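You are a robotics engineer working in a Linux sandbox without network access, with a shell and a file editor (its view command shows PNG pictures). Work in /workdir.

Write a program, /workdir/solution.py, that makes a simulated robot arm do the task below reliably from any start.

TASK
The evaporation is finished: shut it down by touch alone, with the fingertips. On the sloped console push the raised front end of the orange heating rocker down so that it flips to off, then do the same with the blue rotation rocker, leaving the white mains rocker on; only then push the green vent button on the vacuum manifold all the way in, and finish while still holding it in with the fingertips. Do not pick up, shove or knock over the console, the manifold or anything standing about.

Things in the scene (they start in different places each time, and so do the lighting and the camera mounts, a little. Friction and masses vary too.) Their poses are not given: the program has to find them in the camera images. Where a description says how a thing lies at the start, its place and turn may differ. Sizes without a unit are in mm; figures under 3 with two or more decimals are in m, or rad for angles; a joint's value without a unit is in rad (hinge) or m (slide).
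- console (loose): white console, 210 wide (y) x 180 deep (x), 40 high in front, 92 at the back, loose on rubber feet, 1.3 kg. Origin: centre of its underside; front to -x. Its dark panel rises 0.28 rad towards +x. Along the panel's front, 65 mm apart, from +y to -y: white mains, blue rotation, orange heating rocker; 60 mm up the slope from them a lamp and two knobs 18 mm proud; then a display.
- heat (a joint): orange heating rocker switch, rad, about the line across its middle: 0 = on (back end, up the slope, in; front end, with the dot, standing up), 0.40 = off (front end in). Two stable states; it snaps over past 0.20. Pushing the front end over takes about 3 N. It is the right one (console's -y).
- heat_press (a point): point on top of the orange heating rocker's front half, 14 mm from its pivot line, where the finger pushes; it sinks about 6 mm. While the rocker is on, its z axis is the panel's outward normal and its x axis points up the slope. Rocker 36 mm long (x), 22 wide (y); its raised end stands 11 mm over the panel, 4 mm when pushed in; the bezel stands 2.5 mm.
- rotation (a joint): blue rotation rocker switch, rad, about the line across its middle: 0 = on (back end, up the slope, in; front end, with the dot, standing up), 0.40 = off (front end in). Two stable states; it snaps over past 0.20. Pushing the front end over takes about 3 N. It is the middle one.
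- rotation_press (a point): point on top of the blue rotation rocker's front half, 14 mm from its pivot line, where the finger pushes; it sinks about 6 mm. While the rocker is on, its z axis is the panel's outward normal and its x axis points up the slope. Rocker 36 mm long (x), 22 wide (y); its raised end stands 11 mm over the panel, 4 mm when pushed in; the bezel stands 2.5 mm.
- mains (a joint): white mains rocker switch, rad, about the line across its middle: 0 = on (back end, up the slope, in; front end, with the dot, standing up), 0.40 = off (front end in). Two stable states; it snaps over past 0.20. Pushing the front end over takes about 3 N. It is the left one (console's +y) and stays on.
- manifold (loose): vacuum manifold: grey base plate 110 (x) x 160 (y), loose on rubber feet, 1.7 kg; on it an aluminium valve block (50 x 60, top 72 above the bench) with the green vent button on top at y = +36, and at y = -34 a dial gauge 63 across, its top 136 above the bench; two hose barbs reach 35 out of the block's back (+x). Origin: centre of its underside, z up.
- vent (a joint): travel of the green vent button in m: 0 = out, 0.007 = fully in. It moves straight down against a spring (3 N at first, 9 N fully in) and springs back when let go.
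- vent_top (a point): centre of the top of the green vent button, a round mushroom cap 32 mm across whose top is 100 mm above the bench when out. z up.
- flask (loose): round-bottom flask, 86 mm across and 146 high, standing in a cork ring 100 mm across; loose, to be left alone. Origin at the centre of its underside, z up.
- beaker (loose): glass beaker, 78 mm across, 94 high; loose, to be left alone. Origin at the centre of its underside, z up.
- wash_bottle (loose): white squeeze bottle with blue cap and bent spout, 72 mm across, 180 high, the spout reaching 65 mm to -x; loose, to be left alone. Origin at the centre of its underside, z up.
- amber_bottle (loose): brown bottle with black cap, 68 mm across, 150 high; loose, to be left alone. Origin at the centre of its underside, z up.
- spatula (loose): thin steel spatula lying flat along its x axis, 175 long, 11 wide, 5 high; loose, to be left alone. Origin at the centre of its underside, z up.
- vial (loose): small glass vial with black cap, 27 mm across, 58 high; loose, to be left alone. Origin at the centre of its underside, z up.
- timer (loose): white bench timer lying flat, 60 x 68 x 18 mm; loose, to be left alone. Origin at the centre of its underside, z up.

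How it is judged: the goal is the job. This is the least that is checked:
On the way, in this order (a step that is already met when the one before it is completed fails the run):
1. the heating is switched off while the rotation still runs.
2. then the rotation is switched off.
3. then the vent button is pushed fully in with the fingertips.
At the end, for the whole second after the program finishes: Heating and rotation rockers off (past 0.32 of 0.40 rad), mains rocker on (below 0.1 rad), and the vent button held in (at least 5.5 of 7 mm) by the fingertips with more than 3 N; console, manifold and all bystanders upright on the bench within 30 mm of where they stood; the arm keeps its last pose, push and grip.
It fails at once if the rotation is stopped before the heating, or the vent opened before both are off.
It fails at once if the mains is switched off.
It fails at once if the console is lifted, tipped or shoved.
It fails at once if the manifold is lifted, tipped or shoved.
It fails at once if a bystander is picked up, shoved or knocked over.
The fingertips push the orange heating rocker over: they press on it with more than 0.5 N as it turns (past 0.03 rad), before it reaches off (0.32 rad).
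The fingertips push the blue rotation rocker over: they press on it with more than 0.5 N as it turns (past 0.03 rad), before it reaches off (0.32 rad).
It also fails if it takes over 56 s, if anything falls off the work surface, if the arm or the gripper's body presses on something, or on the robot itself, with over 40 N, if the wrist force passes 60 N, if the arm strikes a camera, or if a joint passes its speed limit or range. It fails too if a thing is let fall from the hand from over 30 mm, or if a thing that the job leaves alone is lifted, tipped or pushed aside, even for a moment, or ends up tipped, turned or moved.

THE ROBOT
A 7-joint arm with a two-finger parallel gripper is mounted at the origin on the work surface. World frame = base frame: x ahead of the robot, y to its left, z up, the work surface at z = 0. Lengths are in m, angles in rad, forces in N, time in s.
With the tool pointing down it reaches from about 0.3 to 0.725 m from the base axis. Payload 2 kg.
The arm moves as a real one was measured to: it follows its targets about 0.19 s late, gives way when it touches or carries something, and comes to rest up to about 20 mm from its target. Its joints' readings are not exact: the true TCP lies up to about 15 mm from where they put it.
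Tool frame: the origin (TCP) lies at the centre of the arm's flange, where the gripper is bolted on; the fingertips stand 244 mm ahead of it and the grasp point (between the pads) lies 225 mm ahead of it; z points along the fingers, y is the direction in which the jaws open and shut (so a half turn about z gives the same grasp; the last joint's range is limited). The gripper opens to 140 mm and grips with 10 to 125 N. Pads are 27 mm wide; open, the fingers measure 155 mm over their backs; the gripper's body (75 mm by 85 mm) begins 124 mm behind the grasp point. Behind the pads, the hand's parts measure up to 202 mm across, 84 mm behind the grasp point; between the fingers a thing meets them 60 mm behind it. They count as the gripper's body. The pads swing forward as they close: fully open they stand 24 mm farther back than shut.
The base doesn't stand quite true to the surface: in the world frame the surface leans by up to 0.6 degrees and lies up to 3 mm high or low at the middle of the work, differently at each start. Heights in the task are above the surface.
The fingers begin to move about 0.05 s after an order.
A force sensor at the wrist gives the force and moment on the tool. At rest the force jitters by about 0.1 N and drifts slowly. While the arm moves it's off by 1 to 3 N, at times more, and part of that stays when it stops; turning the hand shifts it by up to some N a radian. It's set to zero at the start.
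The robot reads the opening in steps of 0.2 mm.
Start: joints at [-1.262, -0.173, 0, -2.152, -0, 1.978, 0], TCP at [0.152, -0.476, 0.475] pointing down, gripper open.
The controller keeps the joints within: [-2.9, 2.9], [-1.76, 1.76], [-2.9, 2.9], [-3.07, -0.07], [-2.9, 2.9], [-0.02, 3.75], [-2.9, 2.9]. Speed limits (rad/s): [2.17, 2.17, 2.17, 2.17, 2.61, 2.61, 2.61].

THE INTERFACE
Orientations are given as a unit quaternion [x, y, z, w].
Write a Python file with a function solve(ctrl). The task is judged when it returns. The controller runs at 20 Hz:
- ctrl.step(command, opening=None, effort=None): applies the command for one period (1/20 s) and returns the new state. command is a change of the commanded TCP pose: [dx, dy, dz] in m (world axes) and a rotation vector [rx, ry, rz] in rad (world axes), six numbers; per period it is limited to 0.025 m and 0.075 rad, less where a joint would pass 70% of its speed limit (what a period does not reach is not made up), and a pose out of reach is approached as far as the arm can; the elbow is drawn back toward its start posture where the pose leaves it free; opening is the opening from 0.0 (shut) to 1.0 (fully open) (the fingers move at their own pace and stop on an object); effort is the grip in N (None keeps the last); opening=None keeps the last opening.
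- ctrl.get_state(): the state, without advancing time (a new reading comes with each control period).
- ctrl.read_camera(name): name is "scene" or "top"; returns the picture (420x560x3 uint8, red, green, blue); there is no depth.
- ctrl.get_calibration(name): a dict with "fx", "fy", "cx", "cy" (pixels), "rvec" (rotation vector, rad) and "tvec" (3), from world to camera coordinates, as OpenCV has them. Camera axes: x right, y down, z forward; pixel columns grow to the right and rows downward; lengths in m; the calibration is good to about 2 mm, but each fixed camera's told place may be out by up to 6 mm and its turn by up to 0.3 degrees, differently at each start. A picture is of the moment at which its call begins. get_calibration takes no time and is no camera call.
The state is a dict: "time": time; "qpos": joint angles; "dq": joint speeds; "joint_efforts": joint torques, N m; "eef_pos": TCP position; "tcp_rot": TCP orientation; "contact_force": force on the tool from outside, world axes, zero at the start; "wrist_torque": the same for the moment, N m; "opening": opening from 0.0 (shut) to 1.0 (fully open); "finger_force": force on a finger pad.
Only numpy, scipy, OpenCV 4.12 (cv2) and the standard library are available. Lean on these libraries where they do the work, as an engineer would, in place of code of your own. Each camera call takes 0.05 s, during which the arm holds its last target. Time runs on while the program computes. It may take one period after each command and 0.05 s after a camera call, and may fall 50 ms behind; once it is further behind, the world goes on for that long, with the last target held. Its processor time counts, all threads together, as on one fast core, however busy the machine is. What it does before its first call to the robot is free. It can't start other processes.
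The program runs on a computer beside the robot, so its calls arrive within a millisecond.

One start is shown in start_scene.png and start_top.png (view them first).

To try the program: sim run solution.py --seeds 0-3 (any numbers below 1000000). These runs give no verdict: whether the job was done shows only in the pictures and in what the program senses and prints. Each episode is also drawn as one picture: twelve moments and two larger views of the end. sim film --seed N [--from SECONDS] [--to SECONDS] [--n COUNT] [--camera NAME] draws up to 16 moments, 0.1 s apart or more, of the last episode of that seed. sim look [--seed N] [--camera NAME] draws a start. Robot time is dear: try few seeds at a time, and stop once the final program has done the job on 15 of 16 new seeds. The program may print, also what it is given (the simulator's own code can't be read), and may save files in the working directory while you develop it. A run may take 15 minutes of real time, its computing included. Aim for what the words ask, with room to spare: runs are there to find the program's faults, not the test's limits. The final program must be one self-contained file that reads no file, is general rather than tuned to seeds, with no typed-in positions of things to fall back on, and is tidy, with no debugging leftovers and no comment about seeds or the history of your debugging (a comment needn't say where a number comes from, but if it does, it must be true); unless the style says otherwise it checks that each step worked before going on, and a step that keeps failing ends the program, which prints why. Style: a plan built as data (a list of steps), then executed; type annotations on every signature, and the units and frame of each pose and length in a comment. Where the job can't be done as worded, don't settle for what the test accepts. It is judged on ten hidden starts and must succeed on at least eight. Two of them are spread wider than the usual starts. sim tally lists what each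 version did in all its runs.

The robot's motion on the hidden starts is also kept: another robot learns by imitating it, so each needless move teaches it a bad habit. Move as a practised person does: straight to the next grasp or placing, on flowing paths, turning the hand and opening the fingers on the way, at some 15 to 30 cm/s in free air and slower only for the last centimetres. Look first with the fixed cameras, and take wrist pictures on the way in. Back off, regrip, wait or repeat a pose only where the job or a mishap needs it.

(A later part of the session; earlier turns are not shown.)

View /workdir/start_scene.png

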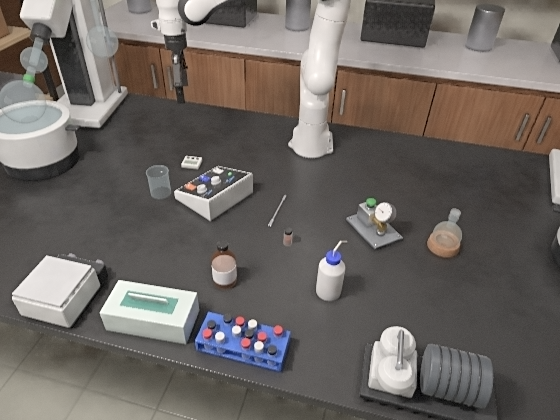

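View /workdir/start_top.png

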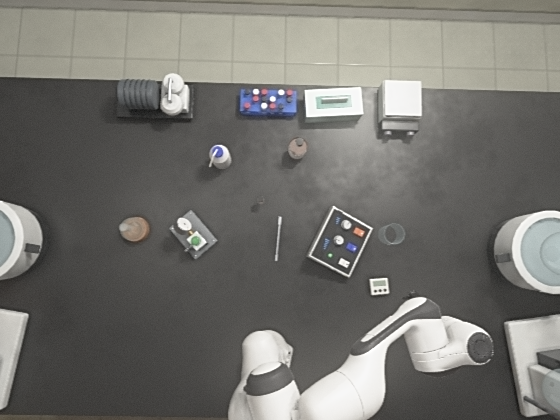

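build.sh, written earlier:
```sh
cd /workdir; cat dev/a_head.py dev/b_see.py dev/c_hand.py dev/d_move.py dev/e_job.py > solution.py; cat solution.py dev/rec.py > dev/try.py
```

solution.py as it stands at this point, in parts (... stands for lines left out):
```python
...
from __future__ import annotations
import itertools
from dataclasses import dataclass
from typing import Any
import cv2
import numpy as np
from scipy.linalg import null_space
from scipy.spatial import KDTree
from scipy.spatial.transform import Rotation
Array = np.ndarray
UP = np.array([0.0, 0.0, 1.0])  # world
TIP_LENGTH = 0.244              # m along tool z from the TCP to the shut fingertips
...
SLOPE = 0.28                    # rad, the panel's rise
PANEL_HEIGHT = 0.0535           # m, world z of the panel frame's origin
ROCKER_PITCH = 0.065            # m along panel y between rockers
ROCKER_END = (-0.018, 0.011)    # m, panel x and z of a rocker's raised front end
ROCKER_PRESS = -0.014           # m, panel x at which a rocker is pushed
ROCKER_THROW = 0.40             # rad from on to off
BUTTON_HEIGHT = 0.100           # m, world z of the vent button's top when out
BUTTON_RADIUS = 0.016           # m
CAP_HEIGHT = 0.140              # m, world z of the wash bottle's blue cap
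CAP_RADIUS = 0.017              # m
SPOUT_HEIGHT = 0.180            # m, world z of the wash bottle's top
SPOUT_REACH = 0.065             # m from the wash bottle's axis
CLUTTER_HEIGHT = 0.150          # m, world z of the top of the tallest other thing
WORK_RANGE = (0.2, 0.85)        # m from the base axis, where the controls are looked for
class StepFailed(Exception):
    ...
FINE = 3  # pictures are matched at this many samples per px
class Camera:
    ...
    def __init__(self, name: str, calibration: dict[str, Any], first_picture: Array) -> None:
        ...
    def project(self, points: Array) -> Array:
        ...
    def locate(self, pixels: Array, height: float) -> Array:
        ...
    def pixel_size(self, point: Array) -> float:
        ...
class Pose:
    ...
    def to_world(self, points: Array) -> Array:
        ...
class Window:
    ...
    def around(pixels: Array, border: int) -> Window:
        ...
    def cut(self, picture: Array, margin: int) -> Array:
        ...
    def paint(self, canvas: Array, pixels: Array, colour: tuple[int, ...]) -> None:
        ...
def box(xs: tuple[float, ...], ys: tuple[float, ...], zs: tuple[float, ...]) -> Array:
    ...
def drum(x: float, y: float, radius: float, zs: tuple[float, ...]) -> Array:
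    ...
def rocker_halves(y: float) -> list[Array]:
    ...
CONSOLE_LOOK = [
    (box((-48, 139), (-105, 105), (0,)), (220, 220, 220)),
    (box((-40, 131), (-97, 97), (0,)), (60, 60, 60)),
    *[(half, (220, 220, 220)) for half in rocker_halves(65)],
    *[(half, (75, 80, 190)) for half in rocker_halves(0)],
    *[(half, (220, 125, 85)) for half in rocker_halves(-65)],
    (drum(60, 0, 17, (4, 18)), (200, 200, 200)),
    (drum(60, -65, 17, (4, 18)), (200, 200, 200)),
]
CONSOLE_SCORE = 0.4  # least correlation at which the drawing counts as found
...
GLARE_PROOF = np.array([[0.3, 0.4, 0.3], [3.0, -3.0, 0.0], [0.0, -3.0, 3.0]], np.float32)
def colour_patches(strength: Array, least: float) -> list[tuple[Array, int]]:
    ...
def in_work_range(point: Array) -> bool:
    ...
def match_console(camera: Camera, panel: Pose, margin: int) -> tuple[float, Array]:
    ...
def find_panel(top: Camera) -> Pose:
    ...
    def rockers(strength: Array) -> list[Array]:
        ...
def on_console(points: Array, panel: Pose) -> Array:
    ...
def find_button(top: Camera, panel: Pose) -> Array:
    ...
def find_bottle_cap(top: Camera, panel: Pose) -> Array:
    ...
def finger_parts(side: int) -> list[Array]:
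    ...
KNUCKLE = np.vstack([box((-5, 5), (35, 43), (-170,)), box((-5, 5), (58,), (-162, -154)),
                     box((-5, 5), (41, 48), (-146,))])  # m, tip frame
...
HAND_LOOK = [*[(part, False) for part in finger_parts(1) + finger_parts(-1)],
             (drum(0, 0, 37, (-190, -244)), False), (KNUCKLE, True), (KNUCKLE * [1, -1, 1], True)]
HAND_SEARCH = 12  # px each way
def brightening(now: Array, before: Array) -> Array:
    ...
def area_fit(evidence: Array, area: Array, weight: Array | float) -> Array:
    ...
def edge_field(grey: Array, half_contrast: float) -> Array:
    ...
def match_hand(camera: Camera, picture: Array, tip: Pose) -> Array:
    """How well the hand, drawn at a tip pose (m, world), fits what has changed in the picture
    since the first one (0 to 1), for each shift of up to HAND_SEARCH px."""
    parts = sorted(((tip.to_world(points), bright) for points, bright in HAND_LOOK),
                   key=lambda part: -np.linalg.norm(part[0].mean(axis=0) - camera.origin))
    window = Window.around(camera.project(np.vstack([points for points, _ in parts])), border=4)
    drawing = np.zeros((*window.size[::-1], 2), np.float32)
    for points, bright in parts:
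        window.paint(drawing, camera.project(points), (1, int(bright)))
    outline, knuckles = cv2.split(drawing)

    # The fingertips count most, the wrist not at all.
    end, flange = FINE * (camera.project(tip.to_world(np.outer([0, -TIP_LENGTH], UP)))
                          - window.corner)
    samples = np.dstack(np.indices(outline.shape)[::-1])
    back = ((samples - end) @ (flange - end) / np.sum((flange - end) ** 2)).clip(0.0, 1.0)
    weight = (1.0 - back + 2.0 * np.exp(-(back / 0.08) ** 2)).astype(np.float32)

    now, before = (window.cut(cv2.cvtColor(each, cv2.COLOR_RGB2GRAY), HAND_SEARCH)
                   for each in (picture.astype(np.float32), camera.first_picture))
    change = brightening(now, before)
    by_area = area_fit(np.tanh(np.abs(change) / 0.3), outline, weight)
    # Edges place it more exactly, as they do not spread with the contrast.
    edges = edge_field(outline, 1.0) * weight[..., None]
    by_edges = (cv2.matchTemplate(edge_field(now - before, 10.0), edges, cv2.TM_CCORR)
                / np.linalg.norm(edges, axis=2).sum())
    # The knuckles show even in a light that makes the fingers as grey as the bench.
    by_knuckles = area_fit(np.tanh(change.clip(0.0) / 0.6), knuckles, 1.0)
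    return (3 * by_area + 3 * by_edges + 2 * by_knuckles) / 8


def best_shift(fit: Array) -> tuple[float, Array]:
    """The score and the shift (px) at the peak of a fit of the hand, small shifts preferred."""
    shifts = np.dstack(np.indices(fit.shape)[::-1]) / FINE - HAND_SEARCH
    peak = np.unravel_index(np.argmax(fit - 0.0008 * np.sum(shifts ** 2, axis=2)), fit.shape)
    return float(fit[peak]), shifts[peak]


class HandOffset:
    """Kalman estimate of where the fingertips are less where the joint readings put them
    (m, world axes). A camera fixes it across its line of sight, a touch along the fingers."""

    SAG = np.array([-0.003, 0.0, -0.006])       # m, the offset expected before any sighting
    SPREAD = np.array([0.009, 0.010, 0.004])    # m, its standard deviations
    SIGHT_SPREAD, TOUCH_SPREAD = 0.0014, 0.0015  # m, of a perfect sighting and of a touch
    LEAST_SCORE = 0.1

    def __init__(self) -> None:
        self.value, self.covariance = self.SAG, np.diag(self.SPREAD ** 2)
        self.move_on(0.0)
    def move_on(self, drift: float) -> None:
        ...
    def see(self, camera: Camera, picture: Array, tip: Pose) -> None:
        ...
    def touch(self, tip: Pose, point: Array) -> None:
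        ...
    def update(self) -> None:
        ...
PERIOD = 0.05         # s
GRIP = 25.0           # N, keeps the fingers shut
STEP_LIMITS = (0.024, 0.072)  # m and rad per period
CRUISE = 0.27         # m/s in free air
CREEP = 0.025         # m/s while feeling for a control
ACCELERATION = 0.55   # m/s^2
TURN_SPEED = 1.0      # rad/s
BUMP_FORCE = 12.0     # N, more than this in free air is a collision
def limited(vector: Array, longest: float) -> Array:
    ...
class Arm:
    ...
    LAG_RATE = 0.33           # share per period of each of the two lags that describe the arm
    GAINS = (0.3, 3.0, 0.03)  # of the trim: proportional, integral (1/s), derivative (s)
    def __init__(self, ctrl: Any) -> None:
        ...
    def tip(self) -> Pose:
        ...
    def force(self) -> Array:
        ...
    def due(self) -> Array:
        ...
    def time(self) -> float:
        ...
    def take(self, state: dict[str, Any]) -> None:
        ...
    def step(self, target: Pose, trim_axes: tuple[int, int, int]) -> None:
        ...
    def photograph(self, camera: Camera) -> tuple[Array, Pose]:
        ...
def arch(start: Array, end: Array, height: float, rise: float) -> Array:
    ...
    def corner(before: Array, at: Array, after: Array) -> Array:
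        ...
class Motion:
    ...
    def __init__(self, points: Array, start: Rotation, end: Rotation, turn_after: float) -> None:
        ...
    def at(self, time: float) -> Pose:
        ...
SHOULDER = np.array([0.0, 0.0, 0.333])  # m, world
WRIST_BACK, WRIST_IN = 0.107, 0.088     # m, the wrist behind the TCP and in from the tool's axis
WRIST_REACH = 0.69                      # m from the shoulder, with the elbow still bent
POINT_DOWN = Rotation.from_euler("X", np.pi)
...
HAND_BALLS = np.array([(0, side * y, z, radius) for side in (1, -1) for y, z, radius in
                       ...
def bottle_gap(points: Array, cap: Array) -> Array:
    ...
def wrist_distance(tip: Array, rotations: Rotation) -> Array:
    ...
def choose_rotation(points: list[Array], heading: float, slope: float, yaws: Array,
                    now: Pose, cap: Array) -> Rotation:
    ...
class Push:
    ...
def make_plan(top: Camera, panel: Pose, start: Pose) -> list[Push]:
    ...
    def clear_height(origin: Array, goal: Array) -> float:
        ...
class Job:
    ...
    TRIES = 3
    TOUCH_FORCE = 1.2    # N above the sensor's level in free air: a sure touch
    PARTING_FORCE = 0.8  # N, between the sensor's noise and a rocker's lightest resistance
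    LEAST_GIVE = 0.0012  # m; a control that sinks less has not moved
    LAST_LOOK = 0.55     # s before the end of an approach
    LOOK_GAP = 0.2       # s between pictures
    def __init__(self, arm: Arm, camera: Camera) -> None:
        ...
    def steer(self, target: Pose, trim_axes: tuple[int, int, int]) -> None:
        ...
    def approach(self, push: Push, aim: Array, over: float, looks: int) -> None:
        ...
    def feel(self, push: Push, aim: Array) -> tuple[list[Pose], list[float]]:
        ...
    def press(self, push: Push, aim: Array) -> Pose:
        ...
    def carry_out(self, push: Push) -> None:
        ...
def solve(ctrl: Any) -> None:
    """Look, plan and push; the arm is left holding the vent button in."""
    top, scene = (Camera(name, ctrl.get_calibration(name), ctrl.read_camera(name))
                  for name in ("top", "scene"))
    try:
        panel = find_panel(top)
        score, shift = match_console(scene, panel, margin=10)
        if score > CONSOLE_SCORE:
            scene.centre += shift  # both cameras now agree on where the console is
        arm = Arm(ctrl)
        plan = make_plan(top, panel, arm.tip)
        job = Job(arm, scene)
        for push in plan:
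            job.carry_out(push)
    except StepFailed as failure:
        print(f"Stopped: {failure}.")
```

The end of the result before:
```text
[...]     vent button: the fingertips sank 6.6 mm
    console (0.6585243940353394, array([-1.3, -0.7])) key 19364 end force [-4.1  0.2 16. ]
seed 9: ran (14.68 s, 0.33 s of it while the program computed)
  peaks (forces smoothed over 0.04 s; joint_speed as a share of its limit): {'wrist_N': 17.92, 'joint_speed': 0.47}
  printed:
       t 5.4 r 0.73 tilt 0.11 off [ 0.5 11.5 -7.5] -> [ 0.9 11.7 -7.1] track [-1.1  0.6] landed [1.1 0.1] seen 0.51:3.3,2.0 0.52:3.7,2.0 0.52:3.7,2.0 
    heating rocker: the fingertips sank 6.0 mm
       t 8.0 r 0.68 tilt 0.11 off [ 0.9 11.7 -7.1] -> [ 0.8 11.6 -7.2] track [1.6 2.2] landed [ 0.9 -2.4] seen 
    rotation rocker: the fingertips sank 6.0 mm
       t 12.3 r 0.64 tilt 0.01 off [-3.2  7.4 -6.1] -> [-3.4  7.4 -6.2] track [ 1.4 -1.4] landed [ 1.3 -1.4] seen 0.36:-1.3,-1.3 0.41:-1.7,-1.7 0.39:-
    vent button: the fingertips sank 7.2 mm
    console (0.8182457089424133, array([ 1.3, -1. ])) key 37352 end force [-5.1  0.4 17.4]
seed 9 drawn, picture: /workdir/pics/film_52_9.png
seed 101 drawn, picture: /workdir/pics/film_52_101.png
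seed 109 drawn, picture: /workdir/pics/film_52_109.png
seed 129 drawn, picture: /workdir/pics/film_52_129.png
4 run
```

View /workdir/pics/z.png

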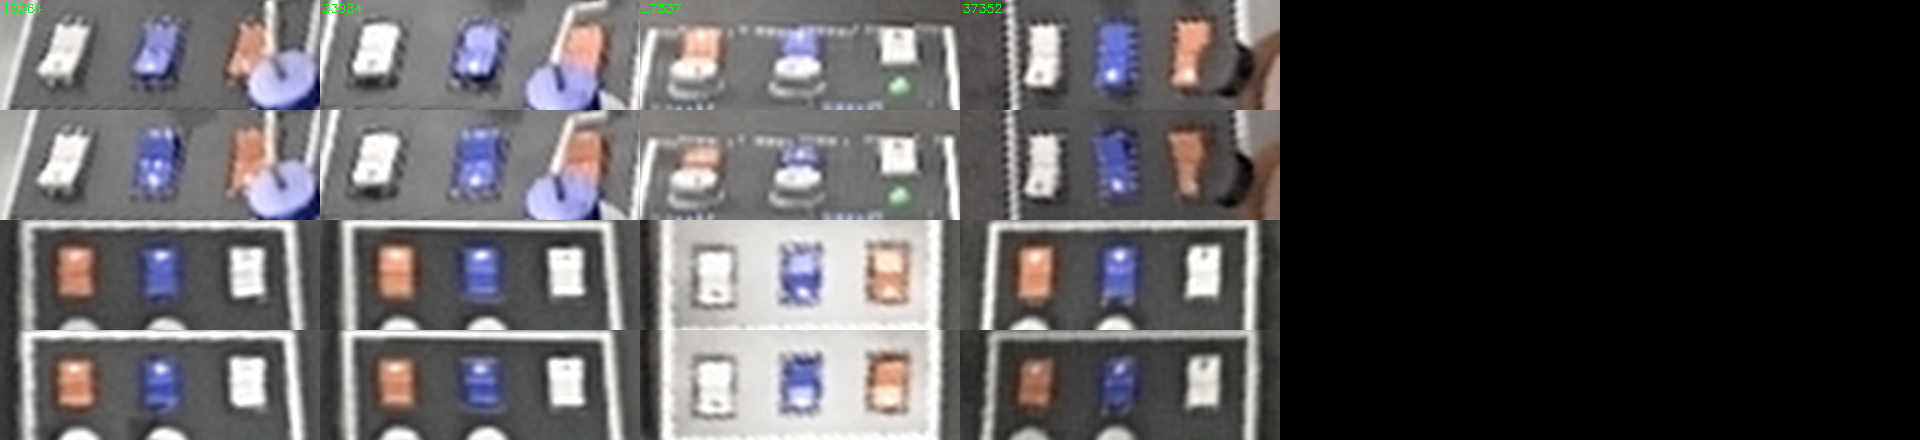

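```bash
cd /workdir; python3 - <<'E'
import pickle,glob,numpy as np
for f in glob.glob('data/r*'):
    d=pickle.load(open(f,'rb'));t=np.array([0]+[l['time'] for l in d['L']]);g=np.diff(t);print([(round(a,2),round(b,2)) for a,b in zip(t.tolist(),g.tolist()) if b>.101])
s=open('dev/c_hand.py').read()
s=s.replace('''    SAG = np.array([-0.003, 0.0, -0.006])       # m, the offset expected before any sighting
    SPREAD = np.array([0.009, 0.010, 0.004])    # m, its standard deviations
''','''    USUAL = np.array([-0.005, 0.005, -0.007])    # m, about this arm's measured mean offset
    SPREAD = np.array([0.009, 0.009, 0.0035])    # m, its standard deviations
''').replace("self.SAG","self.USUAL")
s=s.replace('''    samples = np.dstack(np.indices(outline.shape)[::-1])
    back = ((samples - end) @ (flange - end) / np.sum((flange - end) ** 2)).clip(0.0, 1.0)
    weight = (1.0 - back + 2.0 * np.exp(-(back / 0.08) ** 2)).astype(np.float32)
''','''    rows, columns = np.ogrid[:window.size[1], :window.size[0]]
    along = (flange - end) / np.sum((flange - end) ** 2)
    back = ((columns - end[0]) * along[0] + (rows - end[1]) * along[1]).clip(0.0, 1.0)
    weight = (1.0 - back + 2.0 * np.exp(-(back / 0.08) ** 2)).astype(np.float32)
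''')
open('dev/c_hand.py','w').write(s)
s=open('dev/e_job.py').read()
s=s.replace('''    top, scene = (Camera''','''    cv2.setNumThreads(1)  # the time of all threads counts against the control period
    top, scene = (Camera''')
open('dev/e_job.py','w').write(s)
E
sh dev/build.sh; awk 'length>100{print FILENAME": "FNR}' solution.py; cat solution.py
```

```text
[(0.0, 0.15), (2.6, 0.16)]
[(0.0, 0.15)]
[(0.0, 0.15), (2.4, 0.18), (2.62, 0.16), (2.78, 0.17), (3.01, 0.16)]
[(0.0, 0.34), (2.84, 0.19), (10.08, 0.15)]
"""Shut the evaporator down with the shut fingertips: heating off, rotation off, hold the vent in.

The top camera finds the console and the vent button. On the way in the scene camera finds
the fingers, which takes out most of the error of the joint readings and the calibrations.
Each push is checked by how far the fingertips sink between first touch and the hard stop.

Lengths are in m, angles in rad, forces in N, times in s and picture positions in px.
Frames:
  world    the robot's base frame. Things are placed in it as the top camera sees them.
  reading  the world frame as the joint readings have it; world = reading + the hand's offset.
  panel    origin on the console's panel under the blue rocker's pivot, x up the slope,
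           y towards the mains rocker, z the outward normal.
  tip      origin between the shut fingertips, axes as the tool's (z along the fingers).
"""
from __future__ import annotations

import itertools
from dataclasses import dataclass
from typing import Any

import cv2
import numpy as np
from scipy.linalg import null_space
from scipy.spatial import KDTree
from scipy.spatial.transform import Rotation

Array = np.ndarray
UP = np.array([0.0, 0.0, 1.0])  # world
TIP_LENGTH = 0.244              # m along tool z from the TCP to the shut fingertips

# The things on the bench.
SLOPE = 0.28                    # rad, the panel's rise
PANEL_HEIGHT = 0.0535           # m, world z of the panel frame's origin
ROCKER_PITCH = 0.065            # m along panel y between rockers
ROCKER_END = (-0.018, 0.011)    # m, panel x and z of a rocker's raised front end
ROCKER_PRESS = -0.014           # m, panel x at which a rocker is pushed
ROCKER_THROW = 0.40             # rad from on to off
BUTTON_HEIGHT = 0.100           # m, world z of the vent button's top when out
BUTTON_RADIUS = 0.016           # m
CAP_HEIGHT = 0.140              # m, world z of the wash bottle's blue cap
CAP_RADIUS = 0.017              # m
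SPOUT_HEIGHT = 0.180            # m, world z of the wash bottle's top
SPOUT_REACH = 0.065             # m from the wash bottle's axis
CLUTTER_HEIGHT = 0.150          # m, world z of the top of the tallest other thing
WORK_RANGE = (0.2, 0.85)        # m from the base axis, where the controls are looked for


class StepFailed(Exception):
    """A step of the job could not be done; the message says why."""


# ---------------------------------------------------------------- seeing the things

FINE = 3  # pictures are matched at this many samples per px


class Camera:
    """A fixed camera, with its picture of the bench from before the arm moved."""

    def __init__(self, name: str, calibration: dict[str, Any], first_picture: Array) -> None:
        self.name = name
        self.first_picture = first_picture.astype(np.float32)
        self.rotation = Rotation.from_rotvec(calibration["rvec"]).as_matrix()  # world to camera
        self.origin = -self.rotation.T @ calibration["tvec"]                   # m, world
        self.focal = np.array([calibration["fx"], calibration["fy"]])          # px
        self.centre = np.array([calibration["cx"], calibration["cy"]])         # px

    def project(self, points: Array) -> Array:
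        """Where points (m, world) appear, in px."""
        local = (points - self.origin) @ self.rotation.T
        return local[..., :2] / local[..., 2:] * self.focal + self.centre

    def locate(self, pixels: Array, height: float) -> Array:
        """The points (m, world) at the given world z (m) that appear at these places (px)."""
        rays = (pixels - self.centre) / self.focal @ self.rotation[:2] + self.rotation[2]
        return self.origin + rays * (height - self.origin[2]) / rays[..., 2:]

    def pixel_size(self, point: Array) -> float:
        """The length (m) that one px spans at a point (m, world)."""
        return float(self.rotation[2] @ (point - self.origin) / self.focal[0])


@dataclass(frozen=True)
class Pose:
    """A frame in the world."""
    position: Array     # m, world
    rotation: Rotation  # from the frame to the world

    def to_world(self, points: Array) -> Array:
        """Points (m) of this frame, in the world."""
        return self.position + points @ self.rotation.as_matrix().T


@dataclass(frozen=True)
class Window:
    """A part of a picture, sampled FINE times per px."""
    corner: Array          # px, the first sample's place in the picture
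    size: tuple[int, int]  # samples, width and height

    @staticmethod
    def around(pixels: Array, border: int) -> Window:
        """The window that holds the given places (px) with a border (px) all round."""
        low, high = pixels.min(axis=0) - border, pixels.max(axis=0) + border
        width, height = np.ceil((high - low) * FINE).astype(int)
        return Window(low, (int(width), int(height)))

    def cut(self, picture: Array, margin: int) -> Array:
        """This part of a picture, with a further margin (px) all round."""
        warp = np.c_[np.eye(2) / FINE, self.corner - margin]
        size = tuple(side + 2 * margin * FINE for side in self.size)
        return cv2.warpAffine(picture, warp, size, flags=cv2.INTER_LINEAR | cv2.WARP_INVERSE_MAP,
                              borderMode=cv2.BORDER_REPLICATE)

    def paint(self, canvas: Array, pixels: Array, colour: tuple[int, ...]) -> None:
        """Fill the convex outline of the given places (px) on a canvas of the window's size."""
        outline = cv2.convexHull(np.round((pixels - self.corner) * FINE * 16).astype(np.int32))
        cv2.fillConvexPoly(canvas, outline, colour, cv2.LINE_8, 4)


def box(xs: tuple[float, ...], ys: tuple[float, ...], zs: tuple[float, ...]) -> Array:
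    """The corners (m) of a box, from their coordinates in mm."""
    return np.array(list(itertools.product(xs, ys, zs))) / 1000.0


def drum(x: float, y: float, radius: float, zs: tuple[float, ...]) -> Array:
    """Points (m) on the rims of a cylinder along z, from its sizes in mm."""
    turns = np.linspace(0.0, 2 * np.pi, 16, endpoint=False)
    return np.array([(x + radius * np.cos(a), y + radius * np.sin(a), z)
                     for a in turns for z in zs]) / 1000.0


def rocker_halves(y: float) -> list[Array]:
    """The back and the front half (m, panel) of a rocker that is on, at panel y (mm)."""
    sides = (y - 11, y + 11)
    return [box((0, 18), sides, (2, 4)),
            np.vstack([box((0,), sides, (2, 4)), box((-18,), sides, (2, 11))])]


# The console's top in drawing order: convex shapes (m, panel) and their colours (RGB).
CONSOLE_LOOK = [
    (box((-48, 139), (-105, 105), (0,)), (220, 220, 220)),
    (box((-40, 131), (-97, 97), (0,)), (60, 60, 60)),
    *[(half, (220, 220, 220)) for half in rocker_halves(65)],
    *[(half, (75, 80, 190)) for half in rocker_halves(0)],
    *[(half, (220, 125, 85)) for half in rocker_halves(-65)],
    (drum(60, 0, 17, (4, 18)), (200, 200, 200)),
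    (drum(60, -65, 17, (4, 18)), (200, 200, 200)),
]
CONSOLE_SCORE = 0.4  # least correlation at which the drawing counts as found
# RGB to brightness and two stressed colour differences; glare on the panel spares the latter.
GLARE_PROOF = np.array([[0.3, 0.4, 0.3], [3.0, -3.0, 0.0], [0.0, -3.0, 3.0]], np.float32)


def colour_patches(strength: Array, least: float) -> list[tuple[Array, int]]:
    """The centre (px) and area (px^2) of each patch where a colour is stronger than `least`."""
    _, _, stats, centres = cv2.connectedComponentsWithStats((strength > least).astype(np.uint8))
    return [(centre, int(area)) for centre, area in zip(centres[1:], stats[1:, cv2.CC_STAT_AREA])
            if area >= 10]


def in_work_range(point: Array) -> bool:
    """Whether a point (m, world) lies ahead of the robot where it may have to work."""
    return point[0] > 0 and WORK_RANGE[0] < np.hypot(point[0], point[1]) < WORK_RANGE[1]


def match_console(camera: Camera, panel: Pose, margin: int) -> tuple[float, Array]:
    """How well the console, drawn at a pose, fits the picture, and at which shift (px)."""
    shapes = [camera.project(panel.to_world(points)) for points, _ in CONSOLE_LOOK]
    window = Window.around(shapes[0], border=2)
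    drawing = np.zeros((*window.size[::-1], 3), np.float32)
    for pixels, (_, colour) in zip(shapes, CONSOLE_LOOK):
        window.paint(drawing, pixels, colour)
    inside = (drawing[..., 0] > 0).astype(np.float32)
    drawing = cv2.transform(cv2.GaussianBlur(drawing, (0, 0), 0.5 * FINE), GLARE_PROOF)
    drawing = (drawing - drawing[inside > 0].mean(axis=0)) * inside[..., None]
    seen = cv2.transform(window.cut(camera.first_picture, margin), GLARE_PROOF)
    fit = cv2.matchTemplate(seen, drawing, cv2.TM_CCORR)
    _, peak, _, (column, row) = cv2.minMaxLoc(fit)
    under = seen[row:row + window.size[1], column:column + window.size[0]][inside > 0]
    score = peak / (np.linalg.norm(drawing) * np.linalg.norm(under - under.mean(axis=0)))
    return float(score), np.array([column, row]) / FINE - margin


def find_panel(top: Camera) -> Pose:
    """The console's panel frame, from an orange and a blue patch one rocker pitch apart."""
    red, green, blue = cv2.split(top.first_picture)
    height = PANEL_HEIGHT + 0.006  # m, world z of the middle of a rocker's top

    def rockers(strength: Array) -> list[Array]:
        points = [top.locate(centre, height) for centre, area in colour_patches(strength, 25)
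                  if area < 200]
        return [point for point in points if in_work_range(point)]

    best_score, best = CONSOLE_SCORE, None
    for heat, rotation in itertools.product(rockers(red - green),
                                            rockers(blue - np.maximum(red, green))):
        across = rotation - heat
        if abs(np.linalg.norm(across) - ROCKER_PITCH) > 0.01:
            continue
        origin = np.append(rotation[:2], PANEL_HEIGHT)
        for yaw in np.arctan2(-across[0], across[1]) + np.array([-0.02, 0.0, 0.02]):
            turn = Rotation.from_euler("ZY", [yaw, -SLOPE])
            score, shift = match_console(top, Pose(origin, turn), margin=3)
            if score > best_score:
                best_score = score
                best = Pose(top.locate(top.project(origin) + shift, PANEL_HEIGHT), turn)
    if best is None:
        raise StepFailed("the console is not in the top picture")
    return best


def on_console(points: Array, panel: Pose) -> Array:
    """Which points (m, world) lie over the console."""
    local = panel.rotation.inv().apply(points - panel.position)
    low, high = CONSOLE_LOOK[0][0].min(axis=0), CONSOLE_LOOK[0][0].max(axis=0)
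    return np.all((local[..., :2] > low[:2]) & (local[..., :2] < high[:2]), axis=-1)


def find_button(top: Camera, panel: Pose) -> Array:
    """The centre of the vent button's top (m, world): the greenest patch of about its size."""
    red, green, blue = cv2.split(cv2.GaussianBlur(top.first_picture, (0, 0), 0.7))
    greenness = green - np.maximum(red, blue)
    best_green, best = 0.0, None
    for centre, area in colour_patches(greenness, 12):
        point = top.locate(centre, BUTTON_HEIGHT)
        share = area * top.pixel_size(point) ** 2 / (np.pi * BUTTON_RADIUS ** 2)
        if not 0.35 < share < 2.5 or not in_work_range(point):
            continue
        if on_console(top.locate(centre, PANEL_HEIGHT), panel):
            continue
        level = float(cv2.getRectSubPix(greenness, (7, 7), tuple(centre)).mean())
        if level > best_green:
            best_green, best = level, point
    if best is None:
        raise StepFailed("the vent button is not in the top picture")
    return best


def find_bottle_cap(top: Camera, panel: Pose) -> Array:
    """Points (m, world x and y) on whatever off the console is as blue as the wash bottle's cap."""
    red, green, blue = cv2.split(top.first_picture[::2, ::2])
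    pixels = 2.0 * np.argwhere(blue - np.maximum(red, green) > 30)[:, ::-1]
    pixels = pixels[~on_console(top.locate(pixels, PANEL_HEIGHT), panel)]
    return top.locate(pixels, CAP_HEIGHT)[:, :2]


# ---------------------------------------------------------------- seeing the hand

def finger_parts(side: int) -> list[Array]:
    """One shut finger with its links, as convex shapes (m, tip frame); side is +1 or -1."""
    wide = (-13, 13)
    parts = [box(wide, (0, 7), (-64, 0)),
             box((-8, 8), (7, 12), (-62, -34)),
             np.vstack([box(wide, (0, 14), (-62,)), box(wide, (0, 31), (-70, -76))]),
             np.vstack([box(wide, (20, 31), (-72,)), box(wide, (50, 62), (-155,))]),
             box((-16, 16), (3, 16), (-170, -66)),
             np.vstack([box((-18, 18), (0, 20), (-143,)), box((-18, 18), (0, 41), (-175, -190))])]
    return [part * [1, side, 1] for part in parts]


KNUCKLE = np.vstack([box((-5, 5), (35, 43), (-170,)), box((-5, 5), (58,), (-162, -154)),
                     box((-5, 5), (41, 48), (-146,))])  # m, tip frame
# The shut hand: convex shapes (m, tip frame), and whether each is of bright metal.
HAND_LOOK = [*[(part, False) for part in finger_parts(1) + finger_parts(-1)],
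             (drum(0, 0, 37, (-190, -244)), False), (KNUCKLE, True), (KNUCKLE * [1, -1, 1], True)]
HAND_SEARCH = 12  # px each way


def brightening(now: Array, before: Array) -> Array:
    """The log ratio of two grey windows, leaving out broad, soft changes of shade."""
    change = np.log((now + 10.0) / (before + 10.0))
    coarse = (128 + 100 * change[::FINE, ::FINE]).clip(0, 255).astype(np.uint8)
    shade = (cv2.medianBlur(coarse, 41).astype(np.float32) - 128) / 100
    return change - cv2.resize(shade, change.shape[::-1])


def area_fit(evidence: Array, area: Array, weight: Array | float) -> Array:
    """For each shift, how far the evidence (0 to 1) is high just inside a drawn area and low
    just outside it (0 to 1)."""
    band = weight * (cv2.GaussianBlur(area, (0, 0), 0.5 * FINE)
                     - cv2.GaussianBlur(area, (0, 0), 2.0 * FINE))
    band -= band.mean()
    return cv2.matchTemplate(evidence, band, cv2.TM_CCORR) / max(float(np.sum(band * area)), 50.0)


def edge_field(grey: Array, half_contrast: float) -> Array:
    """Each sample's edge direction as a doubled angle, so that light-to-dark and dark-to-light
    agree; an edge of `half_contrast` (grey levels per px) counts half."""
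    grey = cv2.GaussianBlur(grey, (0, 0), 0.45 * FINE)
    dx, dy = (cv2.Sobel(grey, cv2.CV_32F, *order, scale=FINE / 8) for order in ((1, 0), (0, 1)))
    slope = cv2.magnitude(dx, dy) + 1e-6
    scale = 1.0 / (slope * (slope + half_contrast))
    return cv2.merge([(dx * dx - dy * dy) * scale, 2 * dx * dy * scale])


def match_hand(camera: Camera, picture: Array, tip: Pose) -> Array:
    """How well the hand, drawn at a tip pose (m, world), fits what has changed in the picture
    since the first one (0 to 1), for each shift of up to HAND_SEARCH px."""
    parts = sorted(((tip.to_world(points), bright) for points, bright in HAND_LOOK),
< truncated lines 304-493 >
... start - rise * UP, 0.08)
    arrive = limited(0.8 * (second - end), 0.08)
    return np.vstack([start, corner(first - leave, first, first + across),
                      corner(second - across, second, second - arrive), end])


class Motion:
    """A path timed to flow: it speeds up from rest, eases through bends and ends at a creep."""

    def __init__(self, points: Array, start: Rotation, end: Rotation, turn_after: float) -> None:
        """Points are in m; the hand turns on the way, once it has gone `turn_after` (m)."""
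        gone = np.append(0.0, np.cumsum(np.linalg.norm(np.diff(points, axis=0), axis=1)))
        self.gone, spacing = np.linspace(0.0, gone[-1], 300, retstep=True)  # m along the path
        self.points = np.column_stack([np.interp(self.gone, gone, axis) for axis in points.T])
        self.start, self.turn = start, (end * start.inv()).as_rotvec()
        span = max(0.9 * gone[-1] - turn_after, spacing)
        share = np.clip((self.gone - turn_after) / span, 0.0, 1.0)
        self.turned = share * share * (3 - 2 * share)

        bend = np.linalg.norm(np.gradient(np.gradient(self.points, spacing, axis=0),
                                          spacing, axis=0), axis=1)                  # 1/m
        twist = np.gradient(self.turned, spacing) * np.linalg.norm(self.turn)        # rad/m
        speed = np.minimum.reduce([np.sqrt(ACCELERATION / (bend + 1e-6)),
                                   TURN_SPEED / (twist + 1e-6),
                                   CREEP + 2.8 * (gone[-1] - self.gone)]).clip(CREEP, CRUISE)
        speed[0] = CREEP
        ramp = 2 * ACCELERATION * np.abs(self.gone[:, None] - self.gone)
        speed = np.sqrt((speed ** 2 + ramp).min(axis=1))
        self.times = np.append(0.0, np.cumsum(2 * spacing / (speed[1:] + speed[:-1])))  # s

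    def at(self, time: float) -> Pose:
        """The pose at a time (s) from the start."""
        position = np.array([np.interp(time, self.times, axis) for axis in self.points.T])
        turn = Rotation.from_rotvec(self.turn * np.interp(time, self.times, self.turned))
        return Pose(position, turn * self.start)


# ---------------------------------------------------------------- choosing how to hold the hand

SHOULDER = np.array([0.0, 0.0, 0.333])  # m, world
WRIST_BACK, WRIST_IN = 0.107, 0.088     # m, the wrist behind the TCP and in from the tool's axis
WRIST_REACH = 0.69                      # m from the shoulder, with the elbow still bent
POINT_DOWN = Rotation.from_euler("X", np.pi)
# Balls that cover the shut hand: centre (m, tip frame) and radius (m).
HAND_BALLS = np.array([(0, side * y, z, radius) for side in (1, -1) for y, z, radius in
                       [(0, -10, 16), (0, -45, 18), (16, -75, 20), (28, -100, 20),
                        (38, -125, 20), (48, -152, 20), (0, -170, 42)]]) / 1000.0


def bottle_gap(points: Array, cap: Array) -> Array:
    """How far (m) points (m, world) stand off all that the wash bottle's spout might occupy."""
    aside, _ = KDTree(cap).query(points[..., :2])
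    aside = aside - (SPOUT_REACH - CAP_RADIUS)
    above = points[..., 2] - SPOUT_HEIGHT
    return np.where(np.minimum(aside, above) > 0, np.hypot(aside, above), np.maximum(aside, above))


def wrist_distance(tip: Array, rotations: Rotation) -> Array:
    """How far (m) the wrist lies from the shoulder for a tip point (m, world) and each rotation."""
    along = rotations.apply(UP)
    behind = tip - (TIP_LENGTH + WRIST_BACK) * along - SHOULDER
    sideways = np.linalg.norm(np.cross(behind, along), axis=1)
    return np.hypot(sideways - WRIST_IN, np.sum(behind * along, axis=1))


def choose_rotation(points: list[Array], heading: float, slope: float, yaws: Array,
                    now: Pose, cap: Array) -> Rotation:
    """The hand's rotation (world) for pushing down at the points (m, world) on a surface that
    rises by `slope` (rad) towards `heading` (rad about world z), at one of the `yaws` (rad
    from the heading). Square to the surface if reach and the wash bottle allow, with little
    turning from the present pose."""
    pitches = slope + 0.03 * np.sign(slope) - np.arange(0.0, slope + 0.17, 0.04)
    pitch, roll, yaw = np.array(list(itertools.product(
        pitches, (0.0, -0.08, 0.08, -0.16, 0.16), yaws))).T
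    rotations = (Rotation.from_euler("Z", heading)
                 * Rotation.from_euler("YXZ", np.column_stack([-pitch, roll, yaw])) * POINT_DOWN)
    turning = (rotations * now.rotation.inv()).magnitude()
    last_joint = np.angle(np.exp(1j * (np.arctan2(points[0][1], points[0][0]) - heading - yaw)))
    cost = (pitches[0] - pitch) + 1.5 * np.abs(roll) + 0.02 * (turning + np.abs(last_joint))
    cost += 2.0 * (np.maximum(turning, np.abs(last_joint)) - 2.3).clip(0)
    balls = np.einsum("rij,bj->rbi", rotations.as_matrix(), HAND_BALLS[:, :3])
    for point in points:
        cost += 30.0 * (wrist_distance(point + 0.08 * UP, rotations) - WRIST_REACH).clip(0)
        swept = point + balls + np.array([0.0, 0.04, 0.08])[:, None, None, None] * UP
        gap = (bottle_gap(swept, cap) - HAND_BALLS[:, 3]).min(axis=(0, 2))
        cost += 20.0 * (0.012 - gap).clip(0)
    return rotations[int(np.argmin(cost))]


# ---------------------------------------------------------------- the plan

@dataclass(frozen=True)
class Push:
    """One step of the plan: bring the fingertips over a control and push it straight down."""
    name: str
    crest: Array                 # m, world: the control's point that the fingertips meet first
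    aim: Array                   # m, world: where the tip frame's origin is to be then
    rotation: Rotation           # of the tip frame, in the world
    over: float                  # m, world z at which the fingertips travel there
    looks: int                   # pictures of the hand taken on the way in
    drift: float                 # m by which the hand's offset may change on the way there
    creep_from: float            # m above the aim, where feeling for the control begins
    speed: float                 # m/s of the arm's target once the fingertips touch
    force: float                 # N at which the control is sure to be at its stop
    travel: tuple[float, float]  # m, least and most that the fingertips sink in a good push
    stays_in: bool               # whether the control stays in when let go
    nudge: Array                 # m, world: how far the aim moves with each further try


def make_plan(top: Camera, panel: Pose, start: Pose) -> list[Push]:
    """The three pushes, from where the things stand and the tip's start pose (m, world)."""
    button, cap = find_button(top, panel), find_bottle_cap(top, panel)
    heat, rotation = (panel.to_world(np.array([ROCKER_END[0], y, ROCKER_END[1]]))
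                      for y in (-ROCKER_PITCH, 0.0))
    up_slope = panel.rotation.apply([1.0, 0.0, 0.0])
    heading = float(np.arctan2(up_slope[1], up_slope[0]))
    on_panel = choose_rotation([heat, rotation], heading, SLOPE, np.array([0.0, np.pi]), start, cap)
    to_base = float(np.arctan2(-button[1], -button[0]))
    on_button = choose_rotation([button], to_base, 0.0, np.radians(np.arange(0, 360, 15)),
                                Pose(rotation, on_panel), cap)

    def clear_height(origin: Array, goal: Array) -> float:
        """A world z (m) at which the fingertips clear everything between two points (m, world)."""
        near_bottle = bottle_gap(np.linspace(origin, goal, 40) * [1, 1, 0], cap).min() < 0.04
        return (SPOUT_HEIGHT if near_bottle else CLUTTER_HEIGHT) + 0.04

    # A hand more upright than the panel's normal ends the push with its up-slope edge, nearer
    # the pivot: it aims further down the slope, pushes harder and sinks less.
    too_upright = max(0.0, float(-up_slope @ on_panel.apply(UP)))  # rad
    to_aim = (ROCKER_PRESS - ROCKER_END[0] - min(0.05 * too_upright, 0.010)) * up_slope  # m, world
    sinks_till_flush = -ROCKER_END[0] * (ROCKER_THROW - too_upright)  # m
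    rocker = dict(rotation=on_panel, speed=0.022, force=6.0 + 8.0 * too_upright,
                  travel=(np.clip(sinks_till_flush + 0.0014, 0.0024, 0.0042), 0.0085),
                  stays_in=True, nudge=-0.004 * up_slope)
    return [
        Push("heating rocker", heat, heat + to_aim, over=clear_height(start.position, heat),
             looks=4, drift=0.0, creep_from=0.011, **rocker),
        Push("rotation rocker", rotation, rotation + to_aim, over=rotation[2] + 0.022,
             looks=0, drift=0.001, creep_from=0.007, **rocker),
        Push("vent button", button, button, on_button, over=clear_height(rotation, button),
             looks=3, drift=0.007, creep_from=0.010, speed=0.04, force=13.0,
             travel=(0.005, 0.011), stays_in=False, nudge=np.zeros(3)),
    ]


# ---------------------------------------------------------------- carrying it out

class Job:
    """Carries out pushes and checks them."""

    TRIES = 3
    TOUCH_FORCE = 1.2    # N above the sensor's level in free air: a sure touch
    PARTING_FORCE = 0.8  # N, between the sensor's noise and a rocker's lightest resistance
    LEAST_GIVE = 0.0012  # m; a control that sinks less has not moved
    LAST_LOOK = 0.55     # s before the end of an approach
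    LOOK_GAP = 0.2       # s between pictures

    def __init__(self, arm: Arm, camera: Camera) -> None:
        self.arm, self.camera = arm, camera
        self.offset = HandOffset()
        self.applied = np.zeros(3)  # m, world axes: the offset as eased into the motion
        self.touching = False

    def steer(self, target: Pose, trim_axes: tuple[int, int, int]) -> None:
        """Head for a tip pose (m, world) for one period."""
        if not self.touching:
            self.applied += limited(0.35 * (self.offset.value - self.applied), 0.002)
        self.arm.step(Pose(target.position - self.applied, target.rotation), trim_axes)

    def approach(self, push: Push, aim: Array, over: float, looks: int) -> None:
        """Let go of the last control and flow, at world z `over` (m), to just above the aim
        (m, world), looking at the hand on the way in."""
        arm = self.arm
        held_at = arm.tip.position[2]                                              # m, reading
        rise = held_at - arm.target.position[2] + 0.012 if self.touching else 0.0  # m
        path = arch(arm.target.position + self.applied, aim + push.creep_from * UP, over, rise)
        motion = Motion(path, arm.target.rotation, push.rotation, turn_after=rise)
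        began, ends = arm.time, arm.time + motion.times[-1]
        lifted = not self.touching
        while arm.time < ends:
            self.touching = self.touching and arm.due[2] < held_at + 0.002
            self.steer(motion.at(arm.time + PERIOD - began),
                       (0, 0, 0) if self.touching else (1, 1, 1))
            lifted = lifted or arm.tip.position[2] > held_at + 0.002
            if lifted and np.linalg.norm(arm.force) > BUMP_FORCE:
                raise StepFailed(f"the hand bumped into something on its way to the {push.name}")
            look_due = ends - arm.time < self.LAST_LOOK + self.LOOK_GAP * (looks - 1)
            if looks and look_due and arm.state["opening"] < 0.03:
                self.offset.see(self.camera, *arm.photograph(self.camera))
                looks -= 1

    def feel(self, push: Push, aim: Array) -> tuple[list[Pose], list[float]]:
        """Creep down towards the aim (m, world) until the fingertips touch. Returns the tip
        poses (m, reading frame) and the upward forces (N) read on the way."""
        tips, forces = [], []
        for height in np.arange(push.creep_from, -0.03, -CREEP * PERIOD)[1:]:
            self.steer(Pose(aim + height * UP, push.rotation), (1, 1, 0))
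            tips.append(self.arm.tip)
            forces.append(self.arm.force[2])
            if len(forces) >= 5 and min(forces[-2:]) - np.median(forces[:-2]) > self.TOUCH_FORCE:
                self.touching = True
                return tips, forces
        raise StepFailed(f"the fingertips felt nothing at the {push.name}")

    def press(self, push: Push, aim: Array) -> Pose:
        """Touch a control at the aim (m, world) and push until the force stands.
        Returns the tip pose (m, reading frame) at which the fingertips touched."""
        arm = self.arm
        tips, forces = self.feel(push, aim)
        level = np.median(forces[:-2])  # N, what the sensor reads in free air
        while min(forces[-2:]) - level < push.force:
            if tips[0].position[2] - arm.target.position[2] > 0.1:
                raise StepFailed(f"the fingertips found no stop at the {push.name}")
            deeper = arm.target.position - push.speed * PERIOD * UP
            arm.step(Pose(deeper, push.rotation), (0, 0, 0))
            tips.append(arm.tip)
            forces.append(arm.force[2])

        # Over the whole stroke, the touch is the reading that best parts free air from contact.
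        contact = np.minimum(np.array(forces) - level, 2 * self.PARTING_FORCE) - self.PARTING_FORCE
        return tips[int(np.argmin(np.cumsum(contact) - contact))]

    def carry_out(self, push: Push) -> None:
        """Do one push; if the control did not clearly go in, lift, aim anew and push again."""
        self.offset.move_on(push.drift)
        over, looks, moved_before = push.over, push.looks, False
        for attempt in range(self.TRIES):
            aim = push.aim + attempt * push.nudge
            self.approach(push, aim, over, looks)
            touch = self.press(push, aim)
            sank = touch.position[2] - self.arm.tip.position[2]  # m
            print(f"{push.name}: the fingertips sank {sank * 1000:.1f} mm")
            if push.stays_in and moved_before and sank < self.LEAST_GIVE:
                return  # it moved in an earlier try and its front end now stands firm: it is over
            self.offset.touch(touch, push.crest)
            if push.travel[0] <= sank <= push.travel[1]:
                return
            over, looks, moved_before = aim[2] + 0.025, 0, moved_before or sank >= self.LEAST_GIVE
        raise StepFailed(f"the {push.name} did not go in after {self.TRIES} tries")


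def solve(ctrl: Any) -> None:
    """Look, plan and push; the arm is left holding the vent button in."""
    cv2.setNumThreads(1)  # the time of all threads counts against the control period
    top, scene = (Camera(name, ctrl.get_calibration(name), ctrl.read_camera(name))
                  for name in ("top", "scene"))
    try:
        panel = find_panel(top)
        score, shift = match_console(scene, panel, margin=10)
        if score > CONSOLE_SCORE:
            scene.centre += shift  # both cameras now agree on where the console is
        arm = Arm(ctrl)
        plan = make_plan(top, panel, arm.tip)
        job = Job(arm, scene)
        for push in plan:
            job.carry_out(push)
    except StepFailed as failure:
        print(f"Stopped: {failure}.")
```

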